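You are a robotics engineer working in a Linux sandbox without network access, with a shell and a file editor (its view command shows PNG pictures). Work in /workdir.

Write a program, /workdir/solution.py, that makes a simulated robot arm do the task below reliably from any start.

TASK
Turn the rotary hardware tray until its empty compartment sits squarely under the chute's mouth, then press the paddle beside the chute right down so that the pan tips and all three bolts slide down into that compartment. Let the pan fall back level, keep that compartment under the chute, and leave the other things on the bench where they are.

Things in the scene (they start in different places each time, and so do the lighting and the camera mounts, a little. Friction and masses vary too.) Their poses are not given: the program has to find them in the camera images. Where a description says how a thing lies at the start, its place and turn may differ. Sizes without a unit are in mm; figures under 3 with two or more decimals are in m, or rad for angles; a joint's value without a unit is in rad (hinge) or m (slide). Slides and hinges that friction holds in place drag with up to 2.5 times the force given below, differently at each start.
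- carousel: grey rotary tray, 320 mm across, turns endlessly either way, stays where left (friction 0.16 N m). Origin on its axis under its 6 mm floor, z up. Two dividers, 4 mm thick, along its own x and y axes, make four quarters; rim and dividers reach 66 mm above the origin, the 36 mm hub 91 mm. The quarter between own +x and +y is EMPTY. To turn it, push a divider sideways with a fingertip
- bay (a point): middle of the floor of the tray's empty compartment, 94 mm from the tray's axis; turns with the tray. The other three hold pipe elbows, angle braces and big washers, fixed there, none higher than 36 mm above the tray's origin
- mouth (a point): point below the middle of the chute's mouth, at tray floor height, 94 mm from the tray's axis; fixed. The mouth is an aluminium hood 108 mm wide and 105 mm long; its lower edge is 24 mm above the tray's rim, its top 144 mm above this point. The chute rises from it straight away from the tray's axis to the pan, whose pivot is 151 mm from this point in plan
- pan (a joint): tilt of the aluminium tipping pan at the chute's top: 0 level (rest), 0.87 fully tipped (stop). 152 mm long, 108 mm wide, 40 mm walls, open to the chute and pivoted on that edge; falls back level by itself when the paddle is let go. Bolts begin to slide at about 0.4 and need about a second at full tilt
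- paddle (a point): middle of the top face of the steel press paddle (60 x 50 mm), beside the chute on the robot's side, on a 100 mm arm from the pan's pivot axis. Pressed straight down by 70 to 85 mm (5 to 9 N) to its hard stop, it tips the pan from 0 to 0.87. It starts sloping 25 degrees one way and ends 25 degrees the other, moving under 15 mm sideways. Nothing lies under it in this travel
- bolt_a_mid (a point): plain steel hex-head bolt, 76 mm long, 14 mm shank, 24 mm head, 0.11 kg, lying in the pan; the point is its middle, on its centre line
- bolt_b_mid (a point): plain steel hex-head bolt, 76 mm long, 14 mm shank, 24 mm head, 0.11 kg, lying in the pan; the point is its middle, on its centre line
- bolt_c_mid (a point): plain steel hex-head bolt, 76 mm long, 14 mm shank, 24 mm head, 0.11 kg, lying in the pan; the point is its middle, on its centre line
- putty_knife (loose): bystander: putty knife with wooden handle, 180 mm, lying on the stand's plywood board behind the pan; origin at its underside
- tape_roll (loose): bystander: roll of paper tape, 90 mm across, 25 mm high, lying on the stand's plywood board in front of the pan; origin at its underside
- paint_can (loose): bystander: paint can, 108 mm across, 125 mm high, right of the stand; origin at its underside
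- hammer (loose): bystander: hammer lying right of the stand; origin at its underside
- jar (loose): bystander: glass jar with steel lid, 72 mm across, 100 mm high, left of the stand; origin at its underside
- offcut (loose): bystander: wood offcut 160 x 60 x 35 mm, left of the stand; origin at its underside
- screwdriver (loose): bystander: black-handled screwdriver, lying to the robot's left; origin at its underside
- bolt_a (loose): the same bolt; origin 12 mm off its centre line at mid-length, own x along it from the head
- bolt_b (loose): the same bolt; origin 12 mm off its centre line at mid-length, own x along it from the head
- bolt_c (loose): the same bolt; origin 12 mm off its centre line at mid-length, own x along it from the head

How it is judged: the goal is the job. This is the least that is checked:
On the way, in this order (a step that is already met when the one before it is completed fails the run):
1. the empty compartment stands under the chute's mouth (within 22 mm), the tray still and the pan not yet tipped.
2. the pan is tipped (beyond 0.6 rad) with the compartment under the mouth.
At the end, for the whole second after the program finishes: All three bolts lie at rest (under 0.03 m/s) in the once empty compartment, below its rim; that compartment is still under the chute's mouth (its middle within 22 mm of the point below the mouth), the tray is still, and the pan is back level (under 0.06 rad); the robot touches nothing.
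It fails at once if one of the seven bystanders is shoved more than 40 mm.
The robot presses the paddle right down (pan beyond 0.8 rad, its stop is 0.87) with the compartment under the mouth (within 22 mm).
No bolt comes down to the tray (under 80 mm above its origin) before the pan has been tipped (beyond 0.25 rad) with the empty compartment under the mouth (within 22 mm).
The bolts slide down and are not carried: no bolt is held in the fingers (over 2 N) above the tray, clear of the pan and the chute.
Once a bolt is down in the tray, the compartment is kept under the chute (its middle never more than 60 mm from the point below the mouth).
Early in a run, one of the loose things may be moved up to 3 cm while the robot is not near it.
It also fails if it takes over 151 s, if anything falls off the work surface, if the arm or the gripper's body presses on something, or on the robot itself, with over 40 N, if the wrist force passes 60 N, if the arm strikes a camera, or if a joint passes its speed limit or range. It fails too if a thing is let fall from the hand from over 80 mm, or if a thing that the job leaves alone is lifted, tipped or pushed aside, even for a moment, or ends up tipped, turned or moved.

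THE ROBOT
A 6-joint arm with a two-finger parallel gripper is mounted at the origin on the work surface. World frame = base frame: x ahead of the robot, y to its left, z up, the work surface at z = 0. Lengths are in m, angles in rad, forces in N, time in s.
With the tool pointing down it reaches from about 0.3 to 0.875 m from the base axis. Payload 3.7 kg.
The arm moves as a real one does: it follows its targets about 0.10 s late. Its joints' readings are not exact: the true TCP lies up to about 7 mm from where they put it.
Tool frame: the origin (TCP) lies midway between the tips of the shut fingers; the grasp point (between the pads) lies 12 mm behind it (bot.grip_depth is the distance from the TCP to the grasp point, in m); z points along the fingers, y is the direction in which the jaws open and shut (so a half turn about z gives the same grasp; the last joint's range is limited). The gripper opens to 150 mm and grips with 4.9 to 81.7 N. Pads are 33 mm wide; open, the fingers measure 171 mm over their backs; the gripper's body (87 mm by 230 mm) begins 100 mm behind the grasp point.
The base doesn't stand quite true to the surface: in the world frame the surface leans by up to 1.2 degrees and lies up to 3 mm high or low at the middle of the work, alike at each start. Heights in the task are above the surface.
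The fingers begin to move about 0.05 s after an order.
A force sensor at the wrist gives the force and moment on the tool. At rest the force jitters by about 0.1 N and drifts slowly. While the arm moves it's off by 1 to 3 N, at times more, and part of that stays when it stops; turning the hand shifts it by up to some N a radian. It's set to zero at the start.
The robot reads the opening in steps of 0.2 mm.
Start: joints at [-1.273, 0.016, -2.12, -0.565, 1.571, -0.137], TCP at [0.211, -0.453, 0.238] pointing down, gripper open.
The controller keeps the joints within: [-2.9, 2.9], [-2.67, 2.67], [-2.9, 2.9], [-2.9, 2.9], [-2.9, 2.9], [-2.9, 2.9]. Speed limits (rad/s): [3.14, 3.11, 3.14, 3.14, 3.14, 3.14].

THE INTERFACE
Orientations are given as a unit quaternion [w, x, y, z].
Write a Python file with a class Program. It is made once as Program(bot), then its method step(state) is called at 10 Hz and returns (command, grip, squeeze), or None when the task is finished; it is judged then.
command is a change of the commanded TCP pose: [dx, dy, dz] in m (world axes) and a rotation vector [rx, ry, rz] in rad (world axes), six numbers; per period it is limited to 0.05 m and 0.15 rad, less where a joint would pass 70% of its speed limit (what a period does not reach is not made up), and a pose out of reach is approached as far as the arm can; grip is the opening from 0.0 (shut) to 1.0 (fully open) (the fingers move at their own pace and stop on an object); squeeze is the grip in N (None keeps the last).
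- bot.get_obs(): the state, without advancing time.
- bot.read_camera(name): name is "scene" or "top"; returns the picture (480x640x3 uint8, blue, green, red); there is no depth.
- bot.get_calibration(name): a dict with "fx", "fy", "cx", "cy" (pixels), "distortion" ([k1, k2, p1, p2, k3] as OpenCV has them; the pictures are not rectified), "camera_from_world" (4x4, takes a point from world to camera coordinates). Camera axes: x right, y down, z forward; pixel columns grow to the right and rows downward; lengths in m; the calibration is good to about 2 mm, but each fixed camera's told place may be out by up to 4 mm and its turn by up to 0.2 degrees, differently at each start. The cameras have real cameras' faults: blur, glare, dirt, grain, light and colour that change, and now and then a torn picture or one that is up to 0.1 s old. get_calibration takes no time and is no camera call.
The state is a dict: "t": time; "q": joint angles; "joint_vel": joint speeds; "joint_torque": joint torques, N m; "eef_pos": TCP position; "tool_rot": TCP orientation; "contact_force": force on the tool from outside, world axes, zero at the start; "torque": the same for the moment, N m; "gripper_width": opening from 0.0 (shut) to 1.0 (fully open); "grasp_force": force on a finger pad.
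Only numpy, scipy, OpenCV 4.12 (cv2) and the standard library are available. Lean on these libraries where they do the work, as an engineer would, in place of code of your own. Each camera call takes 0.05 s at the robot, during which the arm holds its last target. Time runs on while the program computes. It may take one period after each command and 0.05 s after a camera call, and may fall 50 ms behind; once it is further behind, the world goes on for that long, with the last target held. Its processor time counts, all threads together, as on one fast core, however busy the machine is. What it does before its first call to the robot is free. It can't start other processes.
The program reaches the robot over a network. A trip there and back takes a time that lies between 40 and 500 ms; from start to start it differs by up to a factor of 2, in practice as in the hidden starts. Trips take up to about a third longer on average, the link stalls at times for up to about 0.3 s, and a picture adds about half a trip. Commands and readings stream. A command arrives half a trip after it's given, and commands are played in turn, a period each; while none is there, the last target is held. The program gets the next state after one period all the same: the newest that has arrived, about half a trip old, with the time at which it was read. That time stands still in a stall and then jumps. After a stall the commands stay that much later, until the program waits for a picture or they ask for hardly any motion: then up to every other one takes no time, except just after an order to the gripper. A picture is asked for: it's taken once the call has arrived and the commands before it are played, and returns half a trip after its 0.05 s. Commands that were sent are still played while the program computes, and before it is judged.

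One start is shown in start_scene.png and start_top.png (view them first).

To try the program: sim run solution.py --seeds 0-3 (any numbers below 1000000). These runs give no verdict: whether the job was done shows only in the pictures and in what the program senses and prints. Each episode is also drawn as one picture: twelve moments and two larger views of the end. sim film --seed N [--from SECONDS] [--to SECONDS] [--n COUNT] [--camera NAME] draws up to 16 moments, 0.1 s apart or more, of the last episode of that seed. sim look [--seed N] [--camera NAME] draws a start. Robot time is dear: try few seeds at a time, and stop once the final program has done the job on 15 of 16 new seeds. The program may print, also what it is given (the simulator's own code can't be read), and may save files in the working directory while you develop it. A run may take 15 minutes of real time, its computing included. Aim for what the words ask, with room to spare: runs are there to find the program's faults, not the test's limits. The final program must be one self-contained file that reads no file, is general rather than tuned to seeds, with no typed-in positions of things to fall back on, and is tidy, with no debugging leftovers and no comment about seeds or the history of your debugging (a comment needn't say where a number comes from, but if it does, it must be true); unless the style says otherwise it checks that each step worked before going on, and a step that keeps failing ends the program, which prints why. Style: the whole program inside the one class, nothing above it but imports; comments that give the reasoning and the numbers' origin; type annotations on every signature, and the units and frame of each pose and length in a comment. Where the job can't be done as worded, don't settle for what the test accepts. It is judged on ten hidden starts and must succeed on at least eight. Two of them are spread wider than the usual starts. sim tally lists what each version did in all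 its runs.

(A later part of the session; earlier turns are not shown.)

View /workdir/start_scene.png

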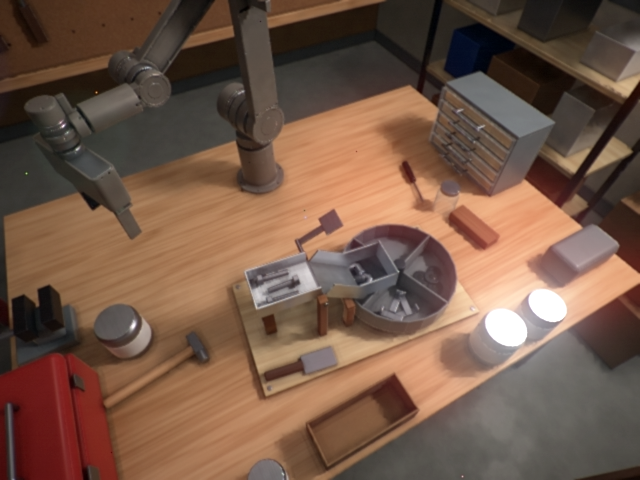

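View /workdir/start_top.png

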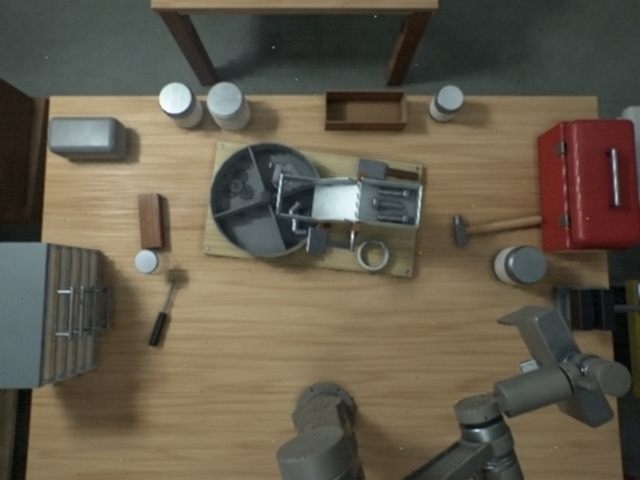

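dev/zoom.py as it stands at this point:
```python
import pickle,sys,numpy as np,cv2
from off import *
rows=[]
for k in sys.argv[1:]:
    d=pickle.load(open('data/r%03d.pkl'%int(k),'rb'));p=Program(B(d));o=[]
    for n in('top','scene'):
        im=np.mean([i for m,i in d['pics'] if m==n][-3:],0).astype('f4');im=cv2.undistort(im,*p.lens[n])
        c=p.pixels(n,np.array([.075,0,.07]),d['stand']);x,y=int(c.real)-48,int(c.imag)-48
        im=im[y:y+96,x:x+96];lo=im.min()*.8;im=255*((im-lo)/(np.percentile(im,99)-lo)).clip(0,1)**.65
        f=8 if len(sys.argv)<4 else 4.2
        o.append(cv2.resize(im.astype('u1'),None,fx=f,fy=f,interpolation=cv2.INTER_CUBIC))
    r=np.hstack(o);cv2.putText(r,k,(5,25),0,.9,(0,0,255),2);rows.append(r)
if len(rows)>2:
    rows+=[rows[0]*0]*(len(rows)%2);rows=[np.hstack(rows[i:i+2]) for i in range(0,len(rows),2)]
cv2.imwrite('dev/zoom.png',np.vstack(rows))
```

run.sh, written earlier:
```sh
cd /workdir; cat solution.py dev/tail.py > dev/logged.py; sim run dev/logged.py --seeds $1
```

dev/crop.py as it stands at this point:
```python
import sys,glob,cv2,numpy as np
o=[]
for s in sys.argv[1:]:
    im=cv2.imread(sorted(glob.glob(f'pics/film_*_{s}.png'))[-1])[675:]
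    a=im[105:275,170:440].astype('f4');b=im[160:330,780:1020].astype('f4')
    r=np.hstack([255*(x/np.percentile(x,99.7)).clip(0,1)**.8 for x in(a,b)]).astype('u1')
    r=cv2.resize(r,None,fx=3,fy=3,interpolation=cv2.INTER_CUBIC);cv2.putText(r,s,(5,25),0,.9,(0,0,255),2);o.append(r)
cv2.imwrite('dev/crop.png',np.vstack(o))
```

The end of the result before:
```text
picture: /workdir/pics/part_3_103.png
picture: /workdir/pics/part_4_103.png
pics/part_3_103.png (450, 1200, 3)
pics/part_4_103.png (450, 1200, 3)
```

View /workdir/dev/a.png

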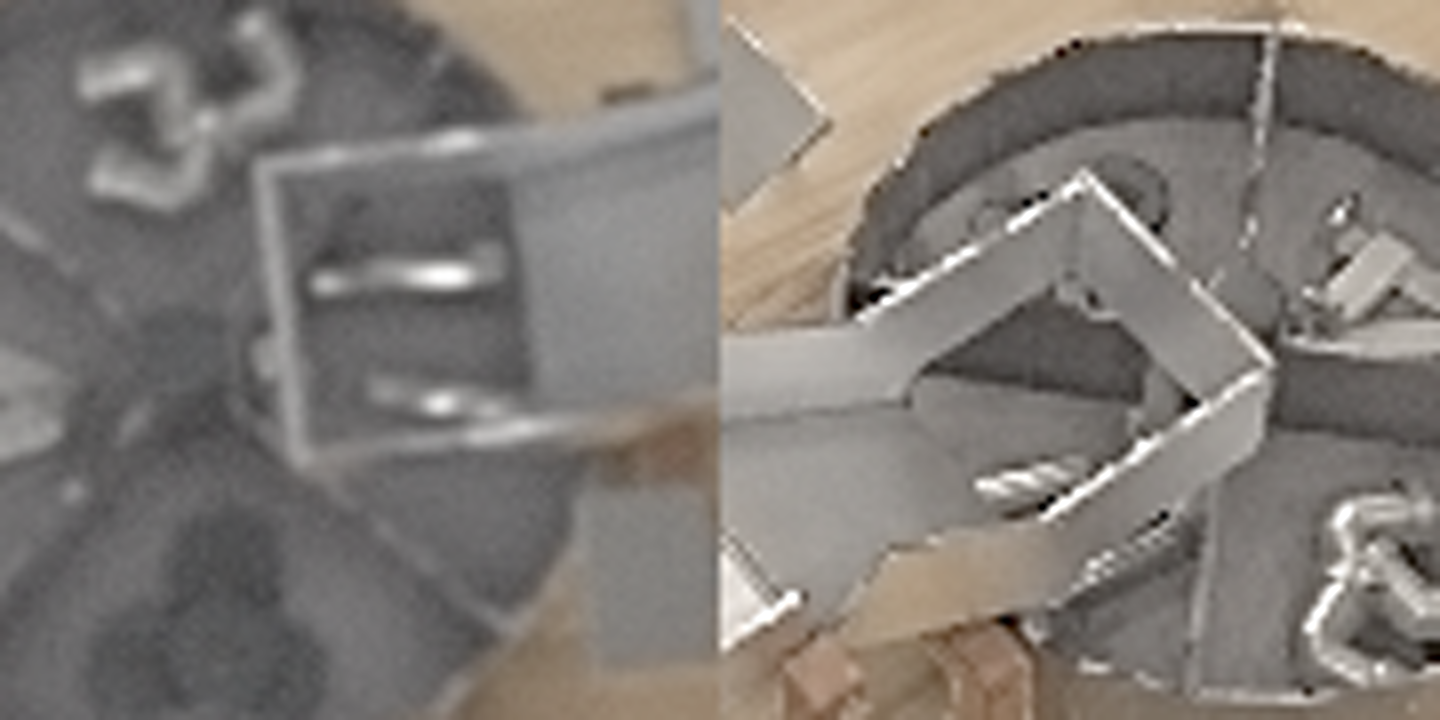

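```bash
cd /workdir; sim run solution.py --seeds 104-109 | grep -v drawn
cat > dev/crop.py <<'E'
import sys,glob,cv2,numpy as np
o=[]
def hub(im,x0,x1,y0,y1,r0,r1):
    h=cv2.cvtColor(im,cv2.COLOR_BGR2HSV).astype('f4');m=((h[...,1]<70)&(h[...,2]<np.median(h[y0:y1,x0:x1,2])*.8)).astype('f4')
    k=cv2.getStructuringElement(cv2.MORPH_ELLIPSE,(r0,r1)).astype('f4');s=cv2.filter2D(m,-1,k)[y0:y1,x0:x1];y,x=np.unravel_index(s.argmax(),s.shape);return x+x0,y+y0
for s in sys.argv[1:]:
    im=cv2.imread(sorted(glob.glob(f'pics/film_*_{s}.png'))[-1])[675:]
    x,y=hub(im,170,310,140,230,100,100);a=im[y-55:y+55,x-25:x+85]
    x,y=hub(im,890,1000,190,280,100,85);b=im[y-55:y+55,x-70:x+40]
    r=np.hstack([255*(x/np.percentile(x,99.5)).clip(0,1)**.75 for x in(a,b)]).astype('u1')
    r=cv2.resize(r,None,fx=4,fy=4,interpolation=cv2.INTER_CUBIC);cv2.putText(r,s,(5,25),0,.9,(0,0,255),2);o.append(r)
cv2.imwrite('dev/crop.png',np.vstack([np.hstack(o[i:i+2]) for i in range(0,len(o),2)]))
E
python3 dev/crop.py 104 105 106 107 108 109 100 102
```

View /workdir/dev/crop.png

```text
seed 104: ran (71.9 s, 0.74 s of it while the program computed)
  peaks (forces smoothed over 0.04 s; joint_speed as a share of its limit): {'wrist_N': 29.72, 'joint_speed': 0.38}
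  printed:
    Turned the tray: bay 168.0 deg off before, -2.0 now
    Done: the pan is empty and level, and the compartment is under the chute
seed 105: ran (73.09 s, 0.62 s of it while the program computed)
  peaks (forces smoothed over 0.04 s; joint_speed as a share of its limit): {'wrist_N': 31.16, 'joint_speed': 0.37}
  printed:
    Turned the tray: bay 143.5 deg off before, -1.5 now
    Done: the pan is empty and level, and the compartment is under the chute
seed 106: ran (65.06 s, 0.79 s of it while the program computed)
  peaks (forces smoothed over 0.04 s; joint_speed as a share of its limit): {'wrist_N': 32.02, 'joint_speed': 0.41}
  printed:
    Turned the tray: bay 147.0 deg off before, -2.0 now
    Done: the pan is empty and level, and the compartment is under the chute
seed 107: ran (63.83 s, 0.71 s of it while the program computed)
  peaks (forces smoothed over 0.04 s; joint_speed as a share of its limit): {'wrist_N': 30.7, 'joint_speed': 0.38}
  printed:
    Turned the tray: bay -70.5 deg off before, -1.5 now
    Done: the pan is empty and level, and the compartment is under the chute
seed 108: ran (64.26 s, 0.69 s of it while the program computed)
  peaks (forces smoothed over 0.04 s; joint_speed as a share of its limit): {'wrist_N': 28.22, 'joint_speed': 0.35}
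  printed:
    Turned the tray: bay 60.5 deg off before, -2.5 now
    Done: the pan is empty and level, and the compartment is under the chute
seed 109: ran (63.16 s, 0.86 s of it while the program computed)
  peaks (forces smoothed over 0.04 s; joint_speed as a share of its limit): {'wrist_N': 30.42, 'joint_speed': 0.39}
  printed:
    Turned the tray: bay 140.0 deg off before, -3.0 now
    Done: the pan is empty and level, and the compartment is under the chute
6 run
```

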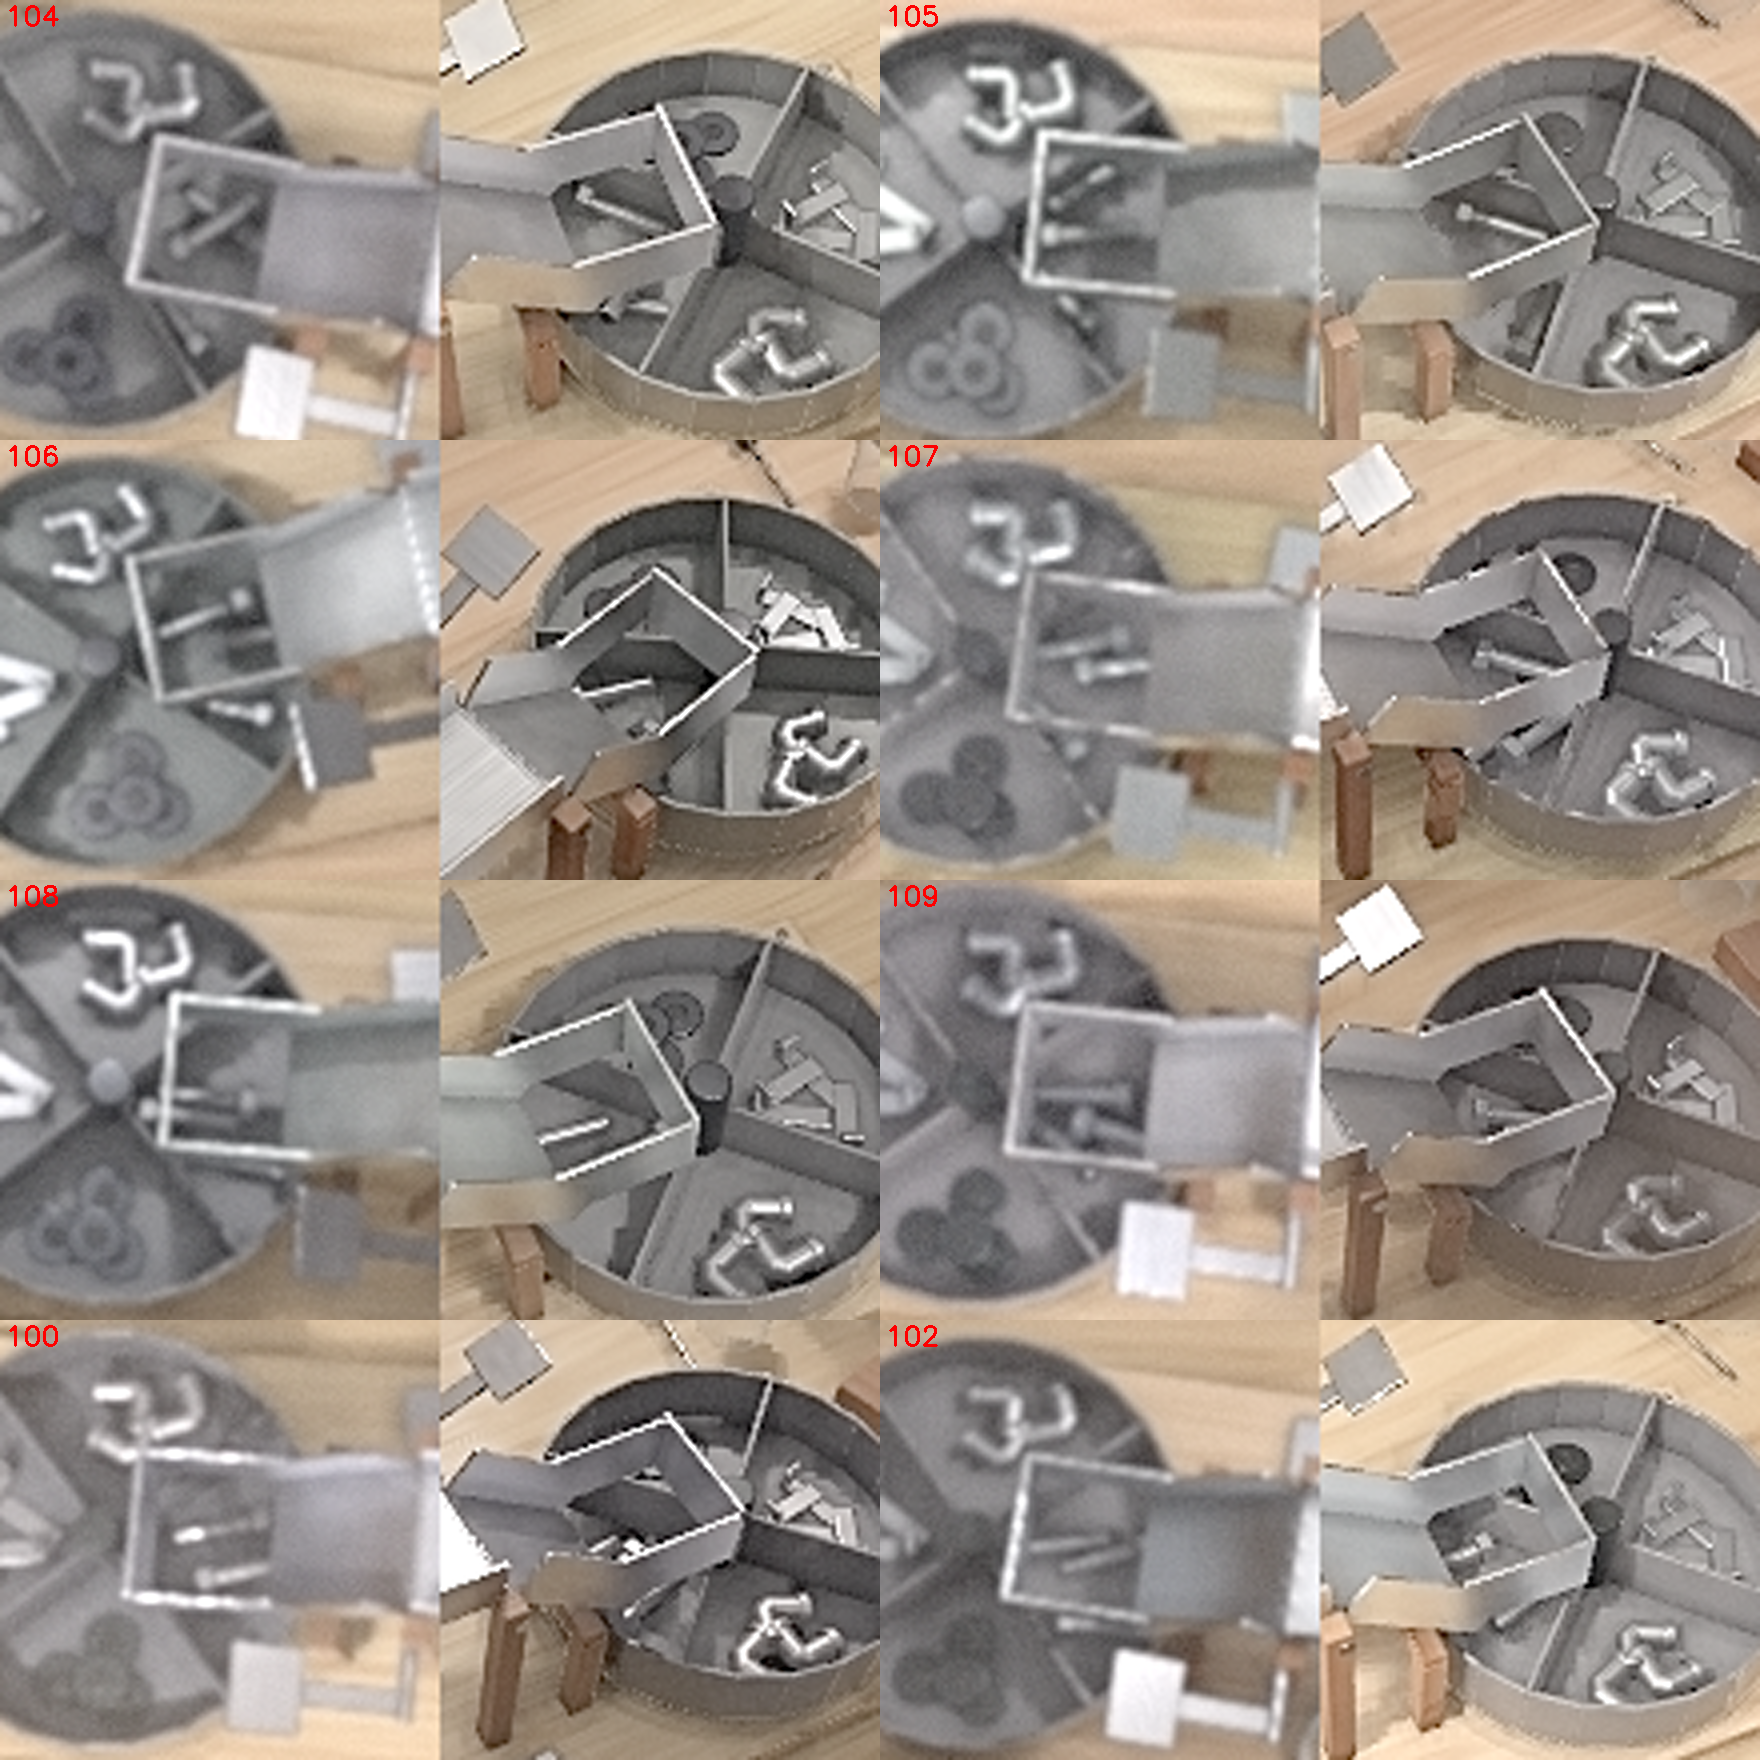

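```bash
cd /workdir; sim run solution.py --seeds 110-115 | grep -v drawn; python3 dev/crop.py 110 111 112 113 114 115; sim tally; cat solution.py | sed -n 1,260p
```

View /workdir/dev/crop.png

```text
seed 110: ran (69.79 s, 0.68 s of it while the program computed)
  peaks (forces smoothed over 0.04 s; joint_speed as a share of its limit): {'wrist_N': 29.1, 'joint_speed': 0.35}
  printed:
    Turned the tray: bay 125.0 deg off before, -1.5 now
    Done: the pan is empty and level, and the compartment is under the chute
seed 111: ran (64.8 s, 0.63 s of it while the program computed)
  peaks (forces smoothed over 0.04 s; joint_speed as a share of its limit): {'wrist_N': 34.19, 'joint_speed': 0.43}
  printed:
    Turned the tray: bay 148.5 deg off before, -3.0 now
    Done: the pan is empty and level, and the compartment is under the chute
seed 112: ran (68.96 s, 0.68 s of it while the program computed)
  peaks (forces smoothed over 0.04 s; joint_speed as a share of its limit): {'wrist_N': 32.34, 'joint_speed': 0.37}
  printed:
    Turned the tray: bay 108.0 deg off before, -3.0 now
    Done: the pan is empty and level, and the compartment is under the chute
seed 113: ran (64.03 s, 0.69 s of it while the program computed)
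  peaks (forces smoothed over 0.04 s; joint_speed as a share of its limit): {'wrist_N': 28.04, 'joint_speed': 0.35}
  printed:
    Turned the tray: bay -100.5 deg off before, -1.0 now
    Done: the pan is empty and level, and the compartment is under the chute
seed 114: ran (68.08 s, 0.59 s of it while the program computed)
  peaks (forces smoothed over 0.04 s; joint_speed as a share of its limit): {'wrist_N': 32.67, 'joint_speed': 0.39}
  printed:
    Turned the tray: bay 152.5 deg off before, -2.5 now
    Done: the pan is empty and level, and the compartment is under the chute
seed 115: ran (62.33 s, 0.63 s of it while the program computed)
  peaks (forces smoothed over 0.04 s; joint_speed as a share of its limit): {'wrist_N': 33.29, 'joint_speed': 0.4}
  printed:
    Turned the tray: bay -125.5 deg off before, -0.5 now
    Done: the pan is empty and level, and the compartment is under the chute
6 run
version 1, dev/grab.py: 1 runs, on seeds 0; peak wrist force 0 N, highest fall 0 mm, largest shift of a thing to be left alone 0 mm
version 2, dev/grab.py: 11 runs, on seeds 1-11; peak wrist force 0 N, highest fall 0 mm, largest shift of a thing to be left alone 0 mm
version 3, dev/logged.py: 1 runs, on seeds 3; peak wrist force 52 N, highest fall 68 mm, largest shift of a thing to be left alone 0 mm
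version 4, dev/logged.py: 3 runs, on seeds 8,10-11; peak wrist force 31 N, highest fall 70 mm, largest shift of a thing to be left alone 0 mm
version 5, dev/logged.py: 4 runs, on seeds 0-1,5,10; peak wrist force 35 N, highest fall 39 mm, largest shift of a thing to be left alone 0 mm
version 6, dev/branch.py: 1 runs, on seeds 8; peak wrist force 22 N, highest fall 42 mm, largest shift of a thing to be left alone 0 mm
version 7, solution.py as it stands: 16 runs, on seeds 100-115; peak wrist force 34 N, highest fall 52 mm, largest shift of a thing to be left alone 0 mm
from typing import Any, Callable, Generator, Optional

import cv2
import numpy as np
from scipy import ndimage, optimize
from scipy.spatial.transform import Rotation


class Program:
    """Turn the tray's empty bay under the chute, then press the paddle to tip the bolts into it.

    Frames (lengths in m, angles in rad, forces in N unless a comment says otherwise):
      world: the robot's base frame.
      stand: origin at the tray's origin, x towards the chute, z up; the paddle is on the -y side.
      tray:  the stand frame turned about z by the tray angle; the empty bay lies between +x and +y.

    A wire model of the stand is fitted to the edges in both cameras' pictures. All the work is
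    done with the shut fingers pointing down. The job is a generator that yields one command a period.
    """

    # A piece of the job: yields [dx, dy, dz, rx, ry, rz] (m and rad, world axes) once a period.
    Motion = Generator[np.ndarray, None, Any]
    # Points (m) on a thing's edges and the edges' unit directions there, both shaped (..., n, 3).
    Wire = tuple[np.ndarray, np.ndarray]

    PERIOD = 0.1  # s
    CAMERAS = ("top", "scene")

    # Sizes in m, stand frame, from the task's description.
    RIM_RADIUS = 0.158  # middle of the rim's wall
    RIM_Z = 0.066
    BAY_RADIUS = 0.094
    PADDLE_SLOPE = np.radians(25)
    PADDLE_ARM = 0.100
    # Sizes of the stand that the description lacks, in m, measured in pictures from both cameras.
    ORIGIN_HEIGHT = 0.028  # of the tray's origin above the bench
    PADDLE = np.array([0.153, -0.115, 0.208])  # middle of its top face at rest, stand frame

    # Half sizes (m) of the shut fingertips along stand x and y: 33 mm pads, 171 - 150 mm over the backs.
    TIP_HALF = np.array([0.0165, 0.0105])
    # Pushing a divider, in m, stand frame. The height is midway between the contents (36 mm) and the
    # dividers' top (66 mm); the radius keeps the tip's corners 20 mm from the rim.
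    PUSH_Z = 0.051
    PUSH_RADIUS = 0.112
    PUSH_GAP = 0.020  # twice what the cameras and the joint readings can be out together
    HOP_Z = 0.100  # clears the dividers and the 91 mm hub
    TRAVEL_Z = 0.290  # 70 mm above the paddle's upper edge, the stand's highest point
    # A divider is pushed only within this angle of stand -x. The gripper's body, with its long side
    # along stand y, then stays more than 15 mm short of the hood in plan.
    SECTOR = np.radians(58)

    AIM = np.radians(4.25)  # 7 mm at the bay, a third of the 22 mm allowed
    GOOD_ENOUGH = np.radians(8)  # 13 mm; accepted only when tries or time have run out
    # Latest times (s) to begin another try within the 151 s allowed. With their pictures, a turn takes
    # up to about 30 s and a press up to about 45 s.
    TURN_DEADLINE = 65.0
    PRESS_DEADLINE = 95.0
    RETURN_DEADLINE = 115.0  # for turning the tray back after the press

    STOP_FORCE = 13.0  # N; the paddle takes 9 N at most, and the sensor errs by up to 3 N
    STOP_DOUBT = 0.013  # m; how far the stop may be from where it is expected: joints 7 mm, cameras 6 mm
    MAX_LEAD = 0.0013  # m; the arm is about 20 N/mm stiff on the stop (measured), so the wrist sees about 30 N
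    BUMP_FORCE = 20.0  # N; turning the tray takes under 4 N (0.4 N m at the push radius)

    def __init__(self, bot: Any) -> None:
        self.bot = bot
        self.pan_wire = self.make_pan_wire()
        self.stand_wire = self.join([self.make_frame_wire(), self.pan_wire])
        self.contents_wire = self.make_contents_wire()
        self.lens: dict[str, tuple[np.ndarray, np.ndarray]] = {}  # camera matrix, distortion
        self.projection: dict[str, np.ndarray] = {}  # 3x4, world (m) to undistorted pixels
        for name in self.CAMERAS:
            cal = bot.get_calibration(name)
            matrix = np.array([[cal["fx"], 0, cal["cx"]], [0, cal["fy"], cal["cy"]], [0, 0, 1]])
            self.lens[name] = (matrix, np.asarray(cal["distortion"], float))
            self.projection[name] = matrix @ np.asarray(cal["camera_from_world"])[:3]
        self.log_grey: dict[str, np.ndarray] = {}
        self.edges: dict[str, dict[int, np.ndarray]] = {}  # by camera, then by blur in pixels
        # The stand in the world: x, y, z (m), yaw, lean about world x and y (rad); then each camera's
        # column and row offset (pixels), which take up the error of its calibration.
        self.stand = np.zeros(10)
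        self.state: dict[str, Any] = {}
        self.target = np.zeros(3)  # commanded TCP position, m, world
        self.home = np.zeros(3)  # the TCP's start, m, world; there the arm hides the stand from neither camera
        self.grip = 1.0
        self.job = self.run()

    def step(self, state: dict[str, Any]) -> Optional[tuple[np.ndarray, float, Optional[float]]]:
        self.state = state
        command = next(self.job, None)
        return None if command is None else (command, self.grip, None)

    # ------------------------------------------------------------------ the job

    def run(self) -> Motion:
        self.home = np.array(self.state["eef_pos"], float)
        self.target = self.home.copy()
        try:
            angle = self.survey(find_stand=True)
            self.grip = 0.0
            yield from self.prepare_hand()
            yield from self.align_tray(angle, self.TURN_DEADLINE)
            yield from self.empty_pan()
        except RuntimeError as reason:
            print(f"Stopped: {reason}")
            if not np.array_equal(self.target, self.home):  # leave nothing touched
                yield from self.rise()

    def prepare_hand(self) -> Motion:
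        """Rise, and turn the hand the short way until its jaws lie along stand y."""
        now = Rotation.from_quat(np.roll(self.state["tool_rot"], -1))
        choices = [Rotation.from_euler("xz", [np.pi, self.stand[3] + half]) for half in (0.0, np.pi)]
        turn = min(((choice * now.inv()).as_rotvec() for choice in choices), key=np.linalg.norm)
        yield from self.move(self.at_travel_height(self.home), 0.35, turn)
        yield from self.settle()
        deadline = self.state["t"] + 4.0
        while self.state["gripper_width"] > 0.02:
            if self.state["t"] > deadline:
                raise RuntimeError("the fingers did not shut")
            yield np.zeros(6)

    def align_tray(self, angle: float, deadline: float) -> Motion:
        """Turn and look until the bay is under the mouth. angle: the tray angle now, rad; deadline: s."""
        # How far (rad) the tray ends beyond the plan, for each of the two places where a last push can
        # end. It comes from the arm's and the cameras' errors there, so it repeats and can be taken off.
        overshoot = {-1: 0.0, 1: 0.0}
        depth = self.PUSH_Z
        side = 0
        for _ in range(4):
            error = self.bay_error(angle)
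            if abs(error) < self.AIM or self.state["t"] > deadline:
                break
            side = yield from self.turn_tray(angle, depth, overshoot, side)
            yield from self.park()
            before, angle = angle, self.survey()
            left = self.bay_error(angle)
            print(f"Turned the tray: bay {np.degrees(error):.1f} deg off before, {np.degrees(left):.1f} now")
            if abs(error) > np.radians(15) and abs(self.wrap(angle - before)) < 0.5 * abs(error):
                depth = max(depth - 0.005, self.PUSH_Z - 0.010)  # the tip passed over the divider
            elif abs(left) < np.radians(15):
                overshoot[side] += left
        if abs(self.bay_error(angle)) > self.GOOD_ENOUGH:
            raise RuntimeError("the empty compartment could not be brought under the chute")

    def turn_tray(self, angle: float, depth: float, overshoot: dict[int, float], side: int) -> Motion:
        """Push dividers until the bay should be under the mouth; return the side where that ended.

        angle: tray angle, rad. depth: the tip's height, m, stand frame. Divider directions are counted
        from stand -x here, so with the bay in place one stands at side * 45 degrees, for side = -1 and 1.
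        """
        remaining = -self.bay_error(angle)
        sense = 1 if remaining > 0 else -1
        while True:
            for end_side in (side or sense, -(side or sense)):
                end = end_side * np.pi / 4
                if abs(end - remaining) <= self.SECTOR:
                    yield from self.push(end - remaining, end - overshoot[end_side], sense, depth)
                    return end_side
            # Too far for one stroke: take the divider before the last one to the sector's end.
            start = sense * ((sense * (np.pi / 4 - remaining) + self.SECTOR) % (np.pi / 2) - self.SECTOR)
            yield from self.push(start, sense * self.SECTOR, sense, depth)
            remaining -= sense * self.SECTOR - start

    def push(self, start: float, end: float, sense: int, depth: float) -> Motion:
        """Push the divider at start to end (rad from stand -x), with the tip at depth (m, stand z)."""

        def tip(direction: float, gap: float, height: float) -> np.ndarray:
            """TCP (m, world) that leaves gap (m) behind a divider at direction (rad), at height (m, stand z)."""
            along = -np.array([np.cos(direction), np.sin(direction)])
            ahead = sense * np.array([-along[1], along[0]])
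            back = self.TIP_HALF @ np.abs(ahead) + 0.002 + gap  # 2 mm: half the divider
            return self.to_world(np.append(self.PUSH_RADIUS * along - back * ahead, height))

        above = tip(start, self.PUSH_GAP, self.HOP_Z)
        if self.target[2] > above[2] + 0.05:  # coming from outside the tray, not from the stroke before
            yield from self.move(self.at_travel_height(above), 0.45)
        yield from self.move(above, 0.30)
        yield from self.settle()
        rest = np.array(self.state["contact_force"])
        yield from self.move(tip(start, self.PUSH_GAP, depth), 0.06, rest=rest)
        # The gap closes as part of the stroke's own arc, so the tip meets the divider while still slow.
        lead_in = start - sense * self.PUSH_GAP / self.PUSH_RADIUS
        offset = self.target - tip(lead_in, 0.0, depth)
        # At 0.55 rad/s on average, easing out, the tray's friction keeps it from coasting on.
        yield from self.follow(lambda s: tip(lead_in + s * (end - lead_in), 0.0, depth) + (1 - s) * offset,
                               max(1.0, abs(end - lead_in) / 0.55), rest=rest)
        yield from self.settle()
        # Back off before rising, so that the tip does not drag the tray on its way out.
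        yield from self.move(tip(end, 0.008, depth), 0.05)
        yield from self.move(tip(end, 0.008, self.HOP_Z), 0.15)

    def empty_pan(self) -> Motion:
        """Press and look until the pan is level and empty, with the bay still under the mouth."""
        for _ in range(2):
            yield from self.press()
            yield from self.park()
            angle = self.survey()
            if self.edge_score(self.pan_wire, self.stand, 1) < 0.5:  # a level pan scores 0.8 to 1
                raise RuntimeError("the pan did not fall back level")
            emptied = self.bolt_contrast() < 0.07  # measured: 0.02 for a bare pan, 0.19 or more with bolts
            if abs(self.bay_error(angle)) > self.GOOD_ENOUGH:  # falling bolts may nudge the tray
                yield from self.align_tray(angle, self.RETURN_DEADLINE)
            if emptied:
                print("Done: the pan is empty and level, and the compartment is under the chute")
                return
            if self.state["t"] > self.PRESS_DEADLINE:
                break
        raise RuntimeError("a bolt still seems to lie in the pan")

    def press(self) -> Motion:
        """Press the paddle to its stop, hold it there while the bolts slide, and let it back gently."""
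        # The flat tip meets the sloping paddle with an edge, above the paddle's middle by this much (m).
        edge = self.TIP_HALF[0] * np.tan(self.PADDLE_SLOPE)
        travel = 2 * self.PADDLE_ARM * np.sin(self.PADDLE_SLOPE)  # m
        # The paddle swings out towards stand -x on its way down, so the tip is set 2 mm that way.
        touch = self.to_world(self.PADDLE + [-0.002, 0.0, edge])  # m, world
        up = self.stand_rotation(self.stand)[:, 2]
        yield from self.move(self.at_travel_height(touch), 0.45)
        yield from self.move(touch + 0.02 * up, 0.15)
        yield from self.settle()
        rest = np.array(self.state["contact_force"])
        # Quickly at first, to a tilt of about 0.2 rad. Then slowly, so that each bolt leaves as soon as it
        # can and arrives with little speed: fast ones can end up on end in the corner by the hub.
        yield from self.move(touch - 0.018 * up, 0.04, rest=rest)
        yield from self.move(touch - (travel - self.STOP_DOUBT) * up, 0.008, rest=rest)
        yield from self.settle()

        # The force reading can be a second late, far too late to halt a steady descent on a hard stop.
        # So the target may only lead the last position reading by a little, which caps the force.
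        sag = np.clip((self.state["eef_pos"] - self.target) @ up, 0.0, 0.0006)  # m, under the paddle's load
        deadline = self.state["t"] + 35.0
        while (self.state["contact_force"] - rest) @ up < self.STOP_FORCE:
            if (touch - self.target) @ up > travel + self.STOP_DOUBT or self.state["t"] > deadline:
                raise RuntimeError("the paddle's stop was not felt")
            room = self.MAX_LEAD + sag - (self.state["eef_pos"] - self.target) @ up
            yield self.command(self.target - np.clip(room, 0.0, 0.0004) * up)
        yield from self.wait(1.5)  # the bolts need about a second at full tilt
        yield from self.move(touch + 0.02 * up, 0.07)

    # ------------------------------------------------------------------ moving

    def command(self, position: np.ndarray, turn: Optional[np.ndarray] = None) -> np.ndarray:
        """The command that takes the target to position (m, world) and turns it by turn (rad, world)."""
        change = position - self.target
        self.target = np.array(position)
        return np.concatenate([change, np.zeros(3) if turn is None else turn])

    def follow(self, path: Callable[[float], np.ndarray], duration: float,
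               turn: Optional[np.ndarray] = None, rest: Optional[np.ndarray] = None) -> Motion:
        """Follow path(0..1) (m, world) in duration (s), easing in and out.

        turn: rotation vector (rad, world) spread over the path. rest: the force read with the hand
        free (N, world); if it is given, a bump ends the job.
        """
        shares = (1 - np.cos(np.linspace(0, np.pi, int(np.ceil(duration / self.PERIOD)) + 1))) / 2
        for last, share in zip(shares, shares[1:]):
            if rest is not None and np.linalg.norm(self.state["contact_force"] - rest) > self.BUMP_FORCE:
                raise RuntimeError("the fingers ran into something")
            yield self.command(path(share), None if turn is None else turn * (share - last))
```

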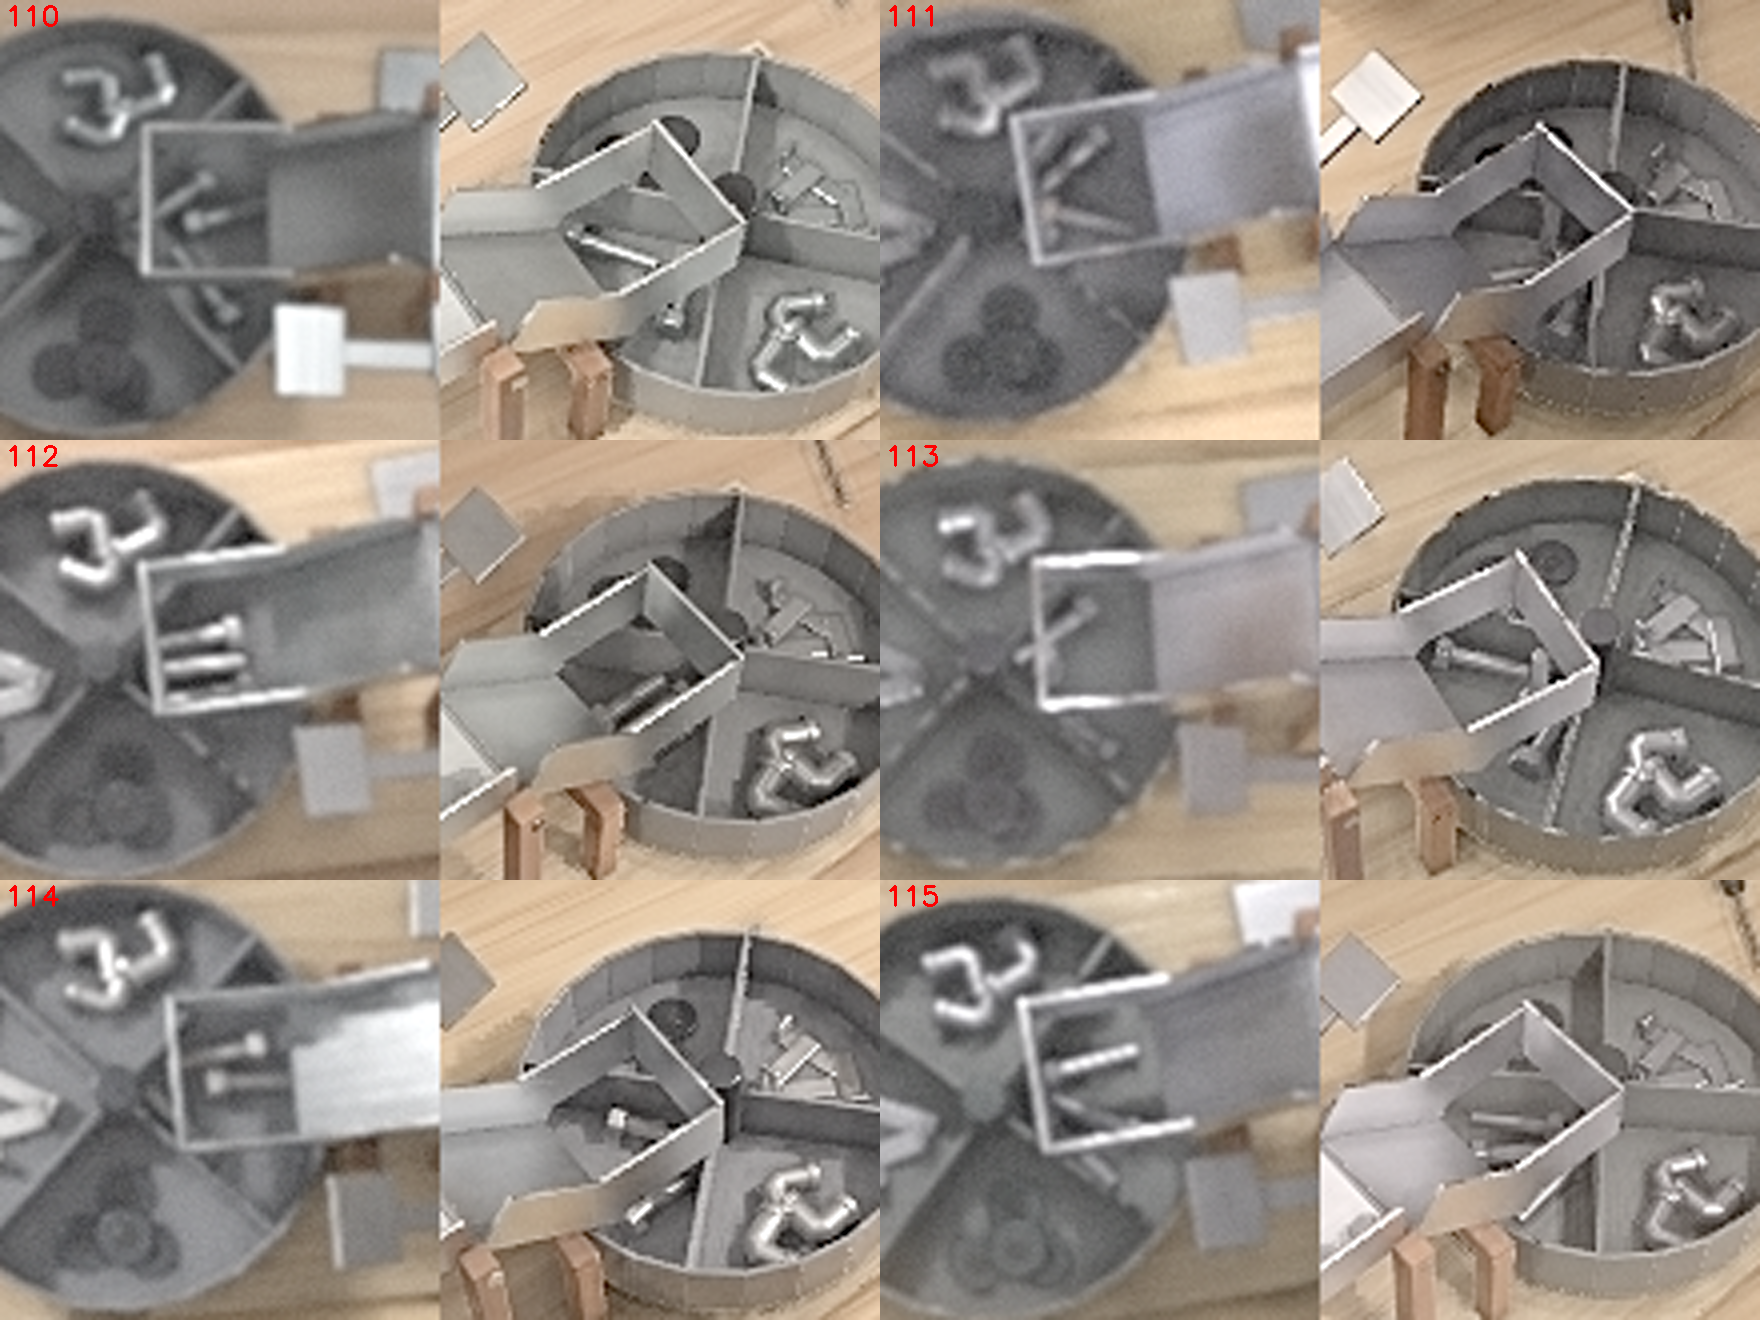

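```bash
cd /workdir; cat > dev/tilt.py <<'E'
import pickle,sys,numpy as np
np.set_printoptions(suppress=True,linewidth=220,precision=2)
for k in sys.argv[1:]:
    r=pickle.load(open('data/r%03d.pkl'%int(k),'rb'))['rec'];F=np.array([s['contact_force'][2] for s,_ in r]);z=np.array([s['eef_pos'][2] for s,_ in r])*1000;t=np.array([s['t'] for s,_ in r])
    e=np.argmax(F>12);lvl=z[e]+34.5;b=e-np.argmax(z[e::-1]>lvl+60)
    h=z-lvl;th=.436-np.arctan(h/np.where(h>0,110.5,77))
    c=b+np.argmax(F[b:e]>3)
    print(k,'contact tilt %.2f'%th[c],' '.join('%.2f:%.1f'%(a,np.median(F[c:e][np.argsort(abs(th[c:e]-a))[:2]])) for a in np.arange(.1,.7,.03)))
    i=c+np.argmax((F[c:e]<3.6)&(th[c:e]>.1));print('   empty at t=%.1f tilt %.2f'%(t[i],th[i]))
E
python3 dev/tilt.py 0 1 2 3 4 5 6 7 8; sim film --seed 10 --from 31.2 --to 32.3 --n 4 --camera scene
```

```text
0 contact tilt 0.04 0.10:7.2 0.13:7.4 0.16:7.4 0.19:7.2 0.22:6.8 0.25:6.8 0.28:6.2 0.31:5.8 0.34:5.4 0.37:4.0 0.40:2.7 0.43:2.7 0.46:2.7 0.49:2.6 0.52:2.6 0.55:2.4 0.58:2.5 0.61:2.5 0.64:3.1 0.67:3.0
   empty at t=36.7 tilt 0.40
1 contact tilt 0.03 0.10:6.1 0.13:6.0 0.16:6.3 0.19:6.6 0.22:6.8 0.25:6.2 0.28:5.1 0.31:4.1 0.34:4.1 0.37:3.1 0.40:2.3 0.43:2.4 0.46:2.4 0.49:2.9 0.52:2.8 0.55:2.6 0.58:2.6 0.61:2.6 0.64:2.7 0.67:2.9
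   empty at t=36.7 tilt 0.39
2 contact tilt 0.04 0.10:7.4 0.13:7.4 0.16:7.3 0.19:7.3 0.22:6.6 0.25:6.4 0.28:6.3 0.31:6.3 0.34:5.6 0.37:4.8 0.40:3.4 0.43:2.8 0.46:2.8 0.49:2.8 0.52:2.7 0.55:2.7 0.58:2.6 0.61:2.9 0.64:3.1 0.67:2.6
   empty at t=28.9 tilt 0.42
3 contact tilt 0.03 0.10:7.4 0.13:7.1 0.16:7.0 0.19:7.0 0.22:7.2 0.25:6.5 0.28:5.9 0.31:5.3 0.34:4.0 0.37:4.0 0.40:2.7 0.43:2.0 0.46:2.0 0.49:2.6 0.52:2.6 0.55:2.9 0.58:2.8 0.61:2.6 0.64:2.2 0.67:2.1
   empty at t=29.4 tilt 0.37
4 contact tilt 0.04 0.10:7.2 0.13:7.4 0.16:6.7 0.19:6.7 0.22:6.6 0.25:4.1 0.28:2.0 0.31:2.2 0.34:2.5 0.37:2.2 0.40:2.1 0.43:2.4 0.46:2.1 0.49:2.6 0.52:2.6 0.55:2.5 0.58:2.2 0.61:2.4 0.64:2.5 0.67:2.7
   empty at t=31.7 tilt 0.25
5 contact tilt 0.03 0.10:6.9 0.13:7.3 0.16:6.8 0.19:6.9 0.22:6.9 0.25:6.6 0.28:5.7 0.31:3.9 0.34:2.0 0.37:2.2 0.40:2.4 0.43:2.3 0.46:2.7 0.49:3.0 0.52:2.9 0.55:2.4 0.58:2.6 0.61:2.5 0.64:2.4 0.67:2.7
   empty at t=32.3 tilt 0.32
6 contact tilt 0.01 0.10:6.3 0.13:6.1 0.16:5.9 0.19:4.9 0.22:2.1 0.25:2.4 0.28:2.6 0.31:2.5 0.34:2.3 0.37:2.3 0.40:2.3 0.43:2.1 0.46:2.9 0.49:2.9 0.52:2.3 0.55:2.5 0.58:2.5 0.61:2.6 0.64:2.6 0.67:2.5
   empty at t=29.3 tilt 0.20
7 contact tilt 0.03 0.10:6.8 0.13:6.4 0.16:7.0 0.19:6.7 0.22:6.5 0.25:4.2 0.28:2.1 0.31:2.3 0.34:2.4 0.37:2.2 0.40:2.2 0.43:2.1 0.46:2.2 0.49:2.4 0.52:2.2 0.55:2.4 0.58:2.4 0.61:2.4 0.64:2.3 0.67:2.6
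   empty at t=35.2 tilt 0.26
8 contact tilt 0.04 0.10:6.5 0.13:6.2 0.16:6.2 0.19:6.2 0.22:4.4 0.25:2.2 0.28:2.0 0.31:2.3 0.34:2.2 0.37:2.2 0.40:2.4 0.43:2.0 0.46:2.5 0.49:2.9 0.52:2.4 0.55:2.2 0.58:2.3 0.61:2.3 0.64:2.3 0.67:2.5
   empty at t=57.5 tilt 0.23
picture: /workdir/pics/part_5_10.png
```

```bash
cd /workdir; python3 - <<'E'
s=open('solution.py').read()
def R(a,b):
    global s
    assert a in s,a
    s=s.replace(a,b)
a=s.index("        # Quickly at first");b=s.index("        yield from self.settle()\n\n        # The force")
s=s[:a]+"        yield from self.move(touch - (travel - self.STOP_DOUBT) * up, self.PRESS_SPEED, rest=rest)\n"+s[b:]
R("    STOP_FORCE =",'''    # Slippery bolts start to slide at a tilt of about 0.15 rad and need about 0.75 s to reach the tray.
    # This speed (m/s) tips the pan by 0.2 rad in that time, so it is well past 0.25 rad when they land.
    # Tipping faster only throws them harder.
    PRESS_SPEED = 0.030
    STOP_FORCE =''')
R("    BAY_RADIUS = 0.094\n","")
R("# twice what the cameras and the joint readings can be out together","# on the way down; more than the joint readings (7 mm) and the cameras (6 mm) can be out")
R("# 7 mm at the bay, a third","# 7 mm at the bay's 94 mm radius, a third")
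open('solution.py','w').write(s)
E
sh dev/run.sh 1; sh dev/run.sh 8; python3 dev/tilt.py 9 10; python3 dev/zoom.py 9 10; sim tally | tail -2
```

View /workdir/dev/zoom.png

```text
seed 1: ran (49.85 s, 0.62 s of it while the program computed)
  peaks (forces smoothed over 0.04 s; joint_speed as a share of its limit): {'wrist_N': 29.61, 'joint_speed': 0.43}
  printed:
    Turned the tray: bay -85.5 deg off before, -3.5 now
    Done: the pan is empty and level, and the compartment is under the chute
    log 9
seed 1 drawn, picture: /workdir/pics/film_38_1.png
1 run
seed 8: ran (57.95 s, 0.68 s of it while the program computed)
  peaks (forces smoothed over 0.04 s; joint_speed as a share of its limit): {'wrist_N': 21.24, 'joint_speed': 0.41}
  printed:
    Turned the tray: bay 179.0 deg off before, -3.5 now
    Done: the pan is empty and level, and the compartment is under the chute
    log 10
seed 8 drawn, picture: /workdir/pics/film_39_8.png
1 run
9 contact tilt 0.00 0.10:6.1 0.13:6.0 0.16:6.1 0.19:6.2 0.22:5.7 0.25:5.0 0.28:4.0 0.31:3.0 0.34:2.2 0.37:2.2 0.40:2.3 0.43:2.3 0.46:2.3 0.49:2.5 0.52:2.7 0.55:2.7 0.58:2.8 0.61:2.7 0.64:2.5 0.67:2.5
   empty at t=30.4 tilt 0.30
10 contact tilt 0.03 0.10:6.8 0.13:6.8 0.16:6.2 0.19:6.1 0.22:5.9 0.25:5.9 0.28:5.4 0.31:4.2 0.34:3.4 0.37:2.7 0.40:2.3 0.43:2.0 0.46:2.6 0.49:2.1 0.52:2.1 0.55:2.5 0.58:2.5 0.61:2.6 0.64:2.6 0.67:2.6
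   empty at t=39.0 tilt 0.35
version 8, dev/logged.py: 2 runs, on seeds 1,8; peak wrist force 30 N, highest fall 68 mm, largest shift of a thing to be left alone 0 mm
The program as it stands hasn't run.
```

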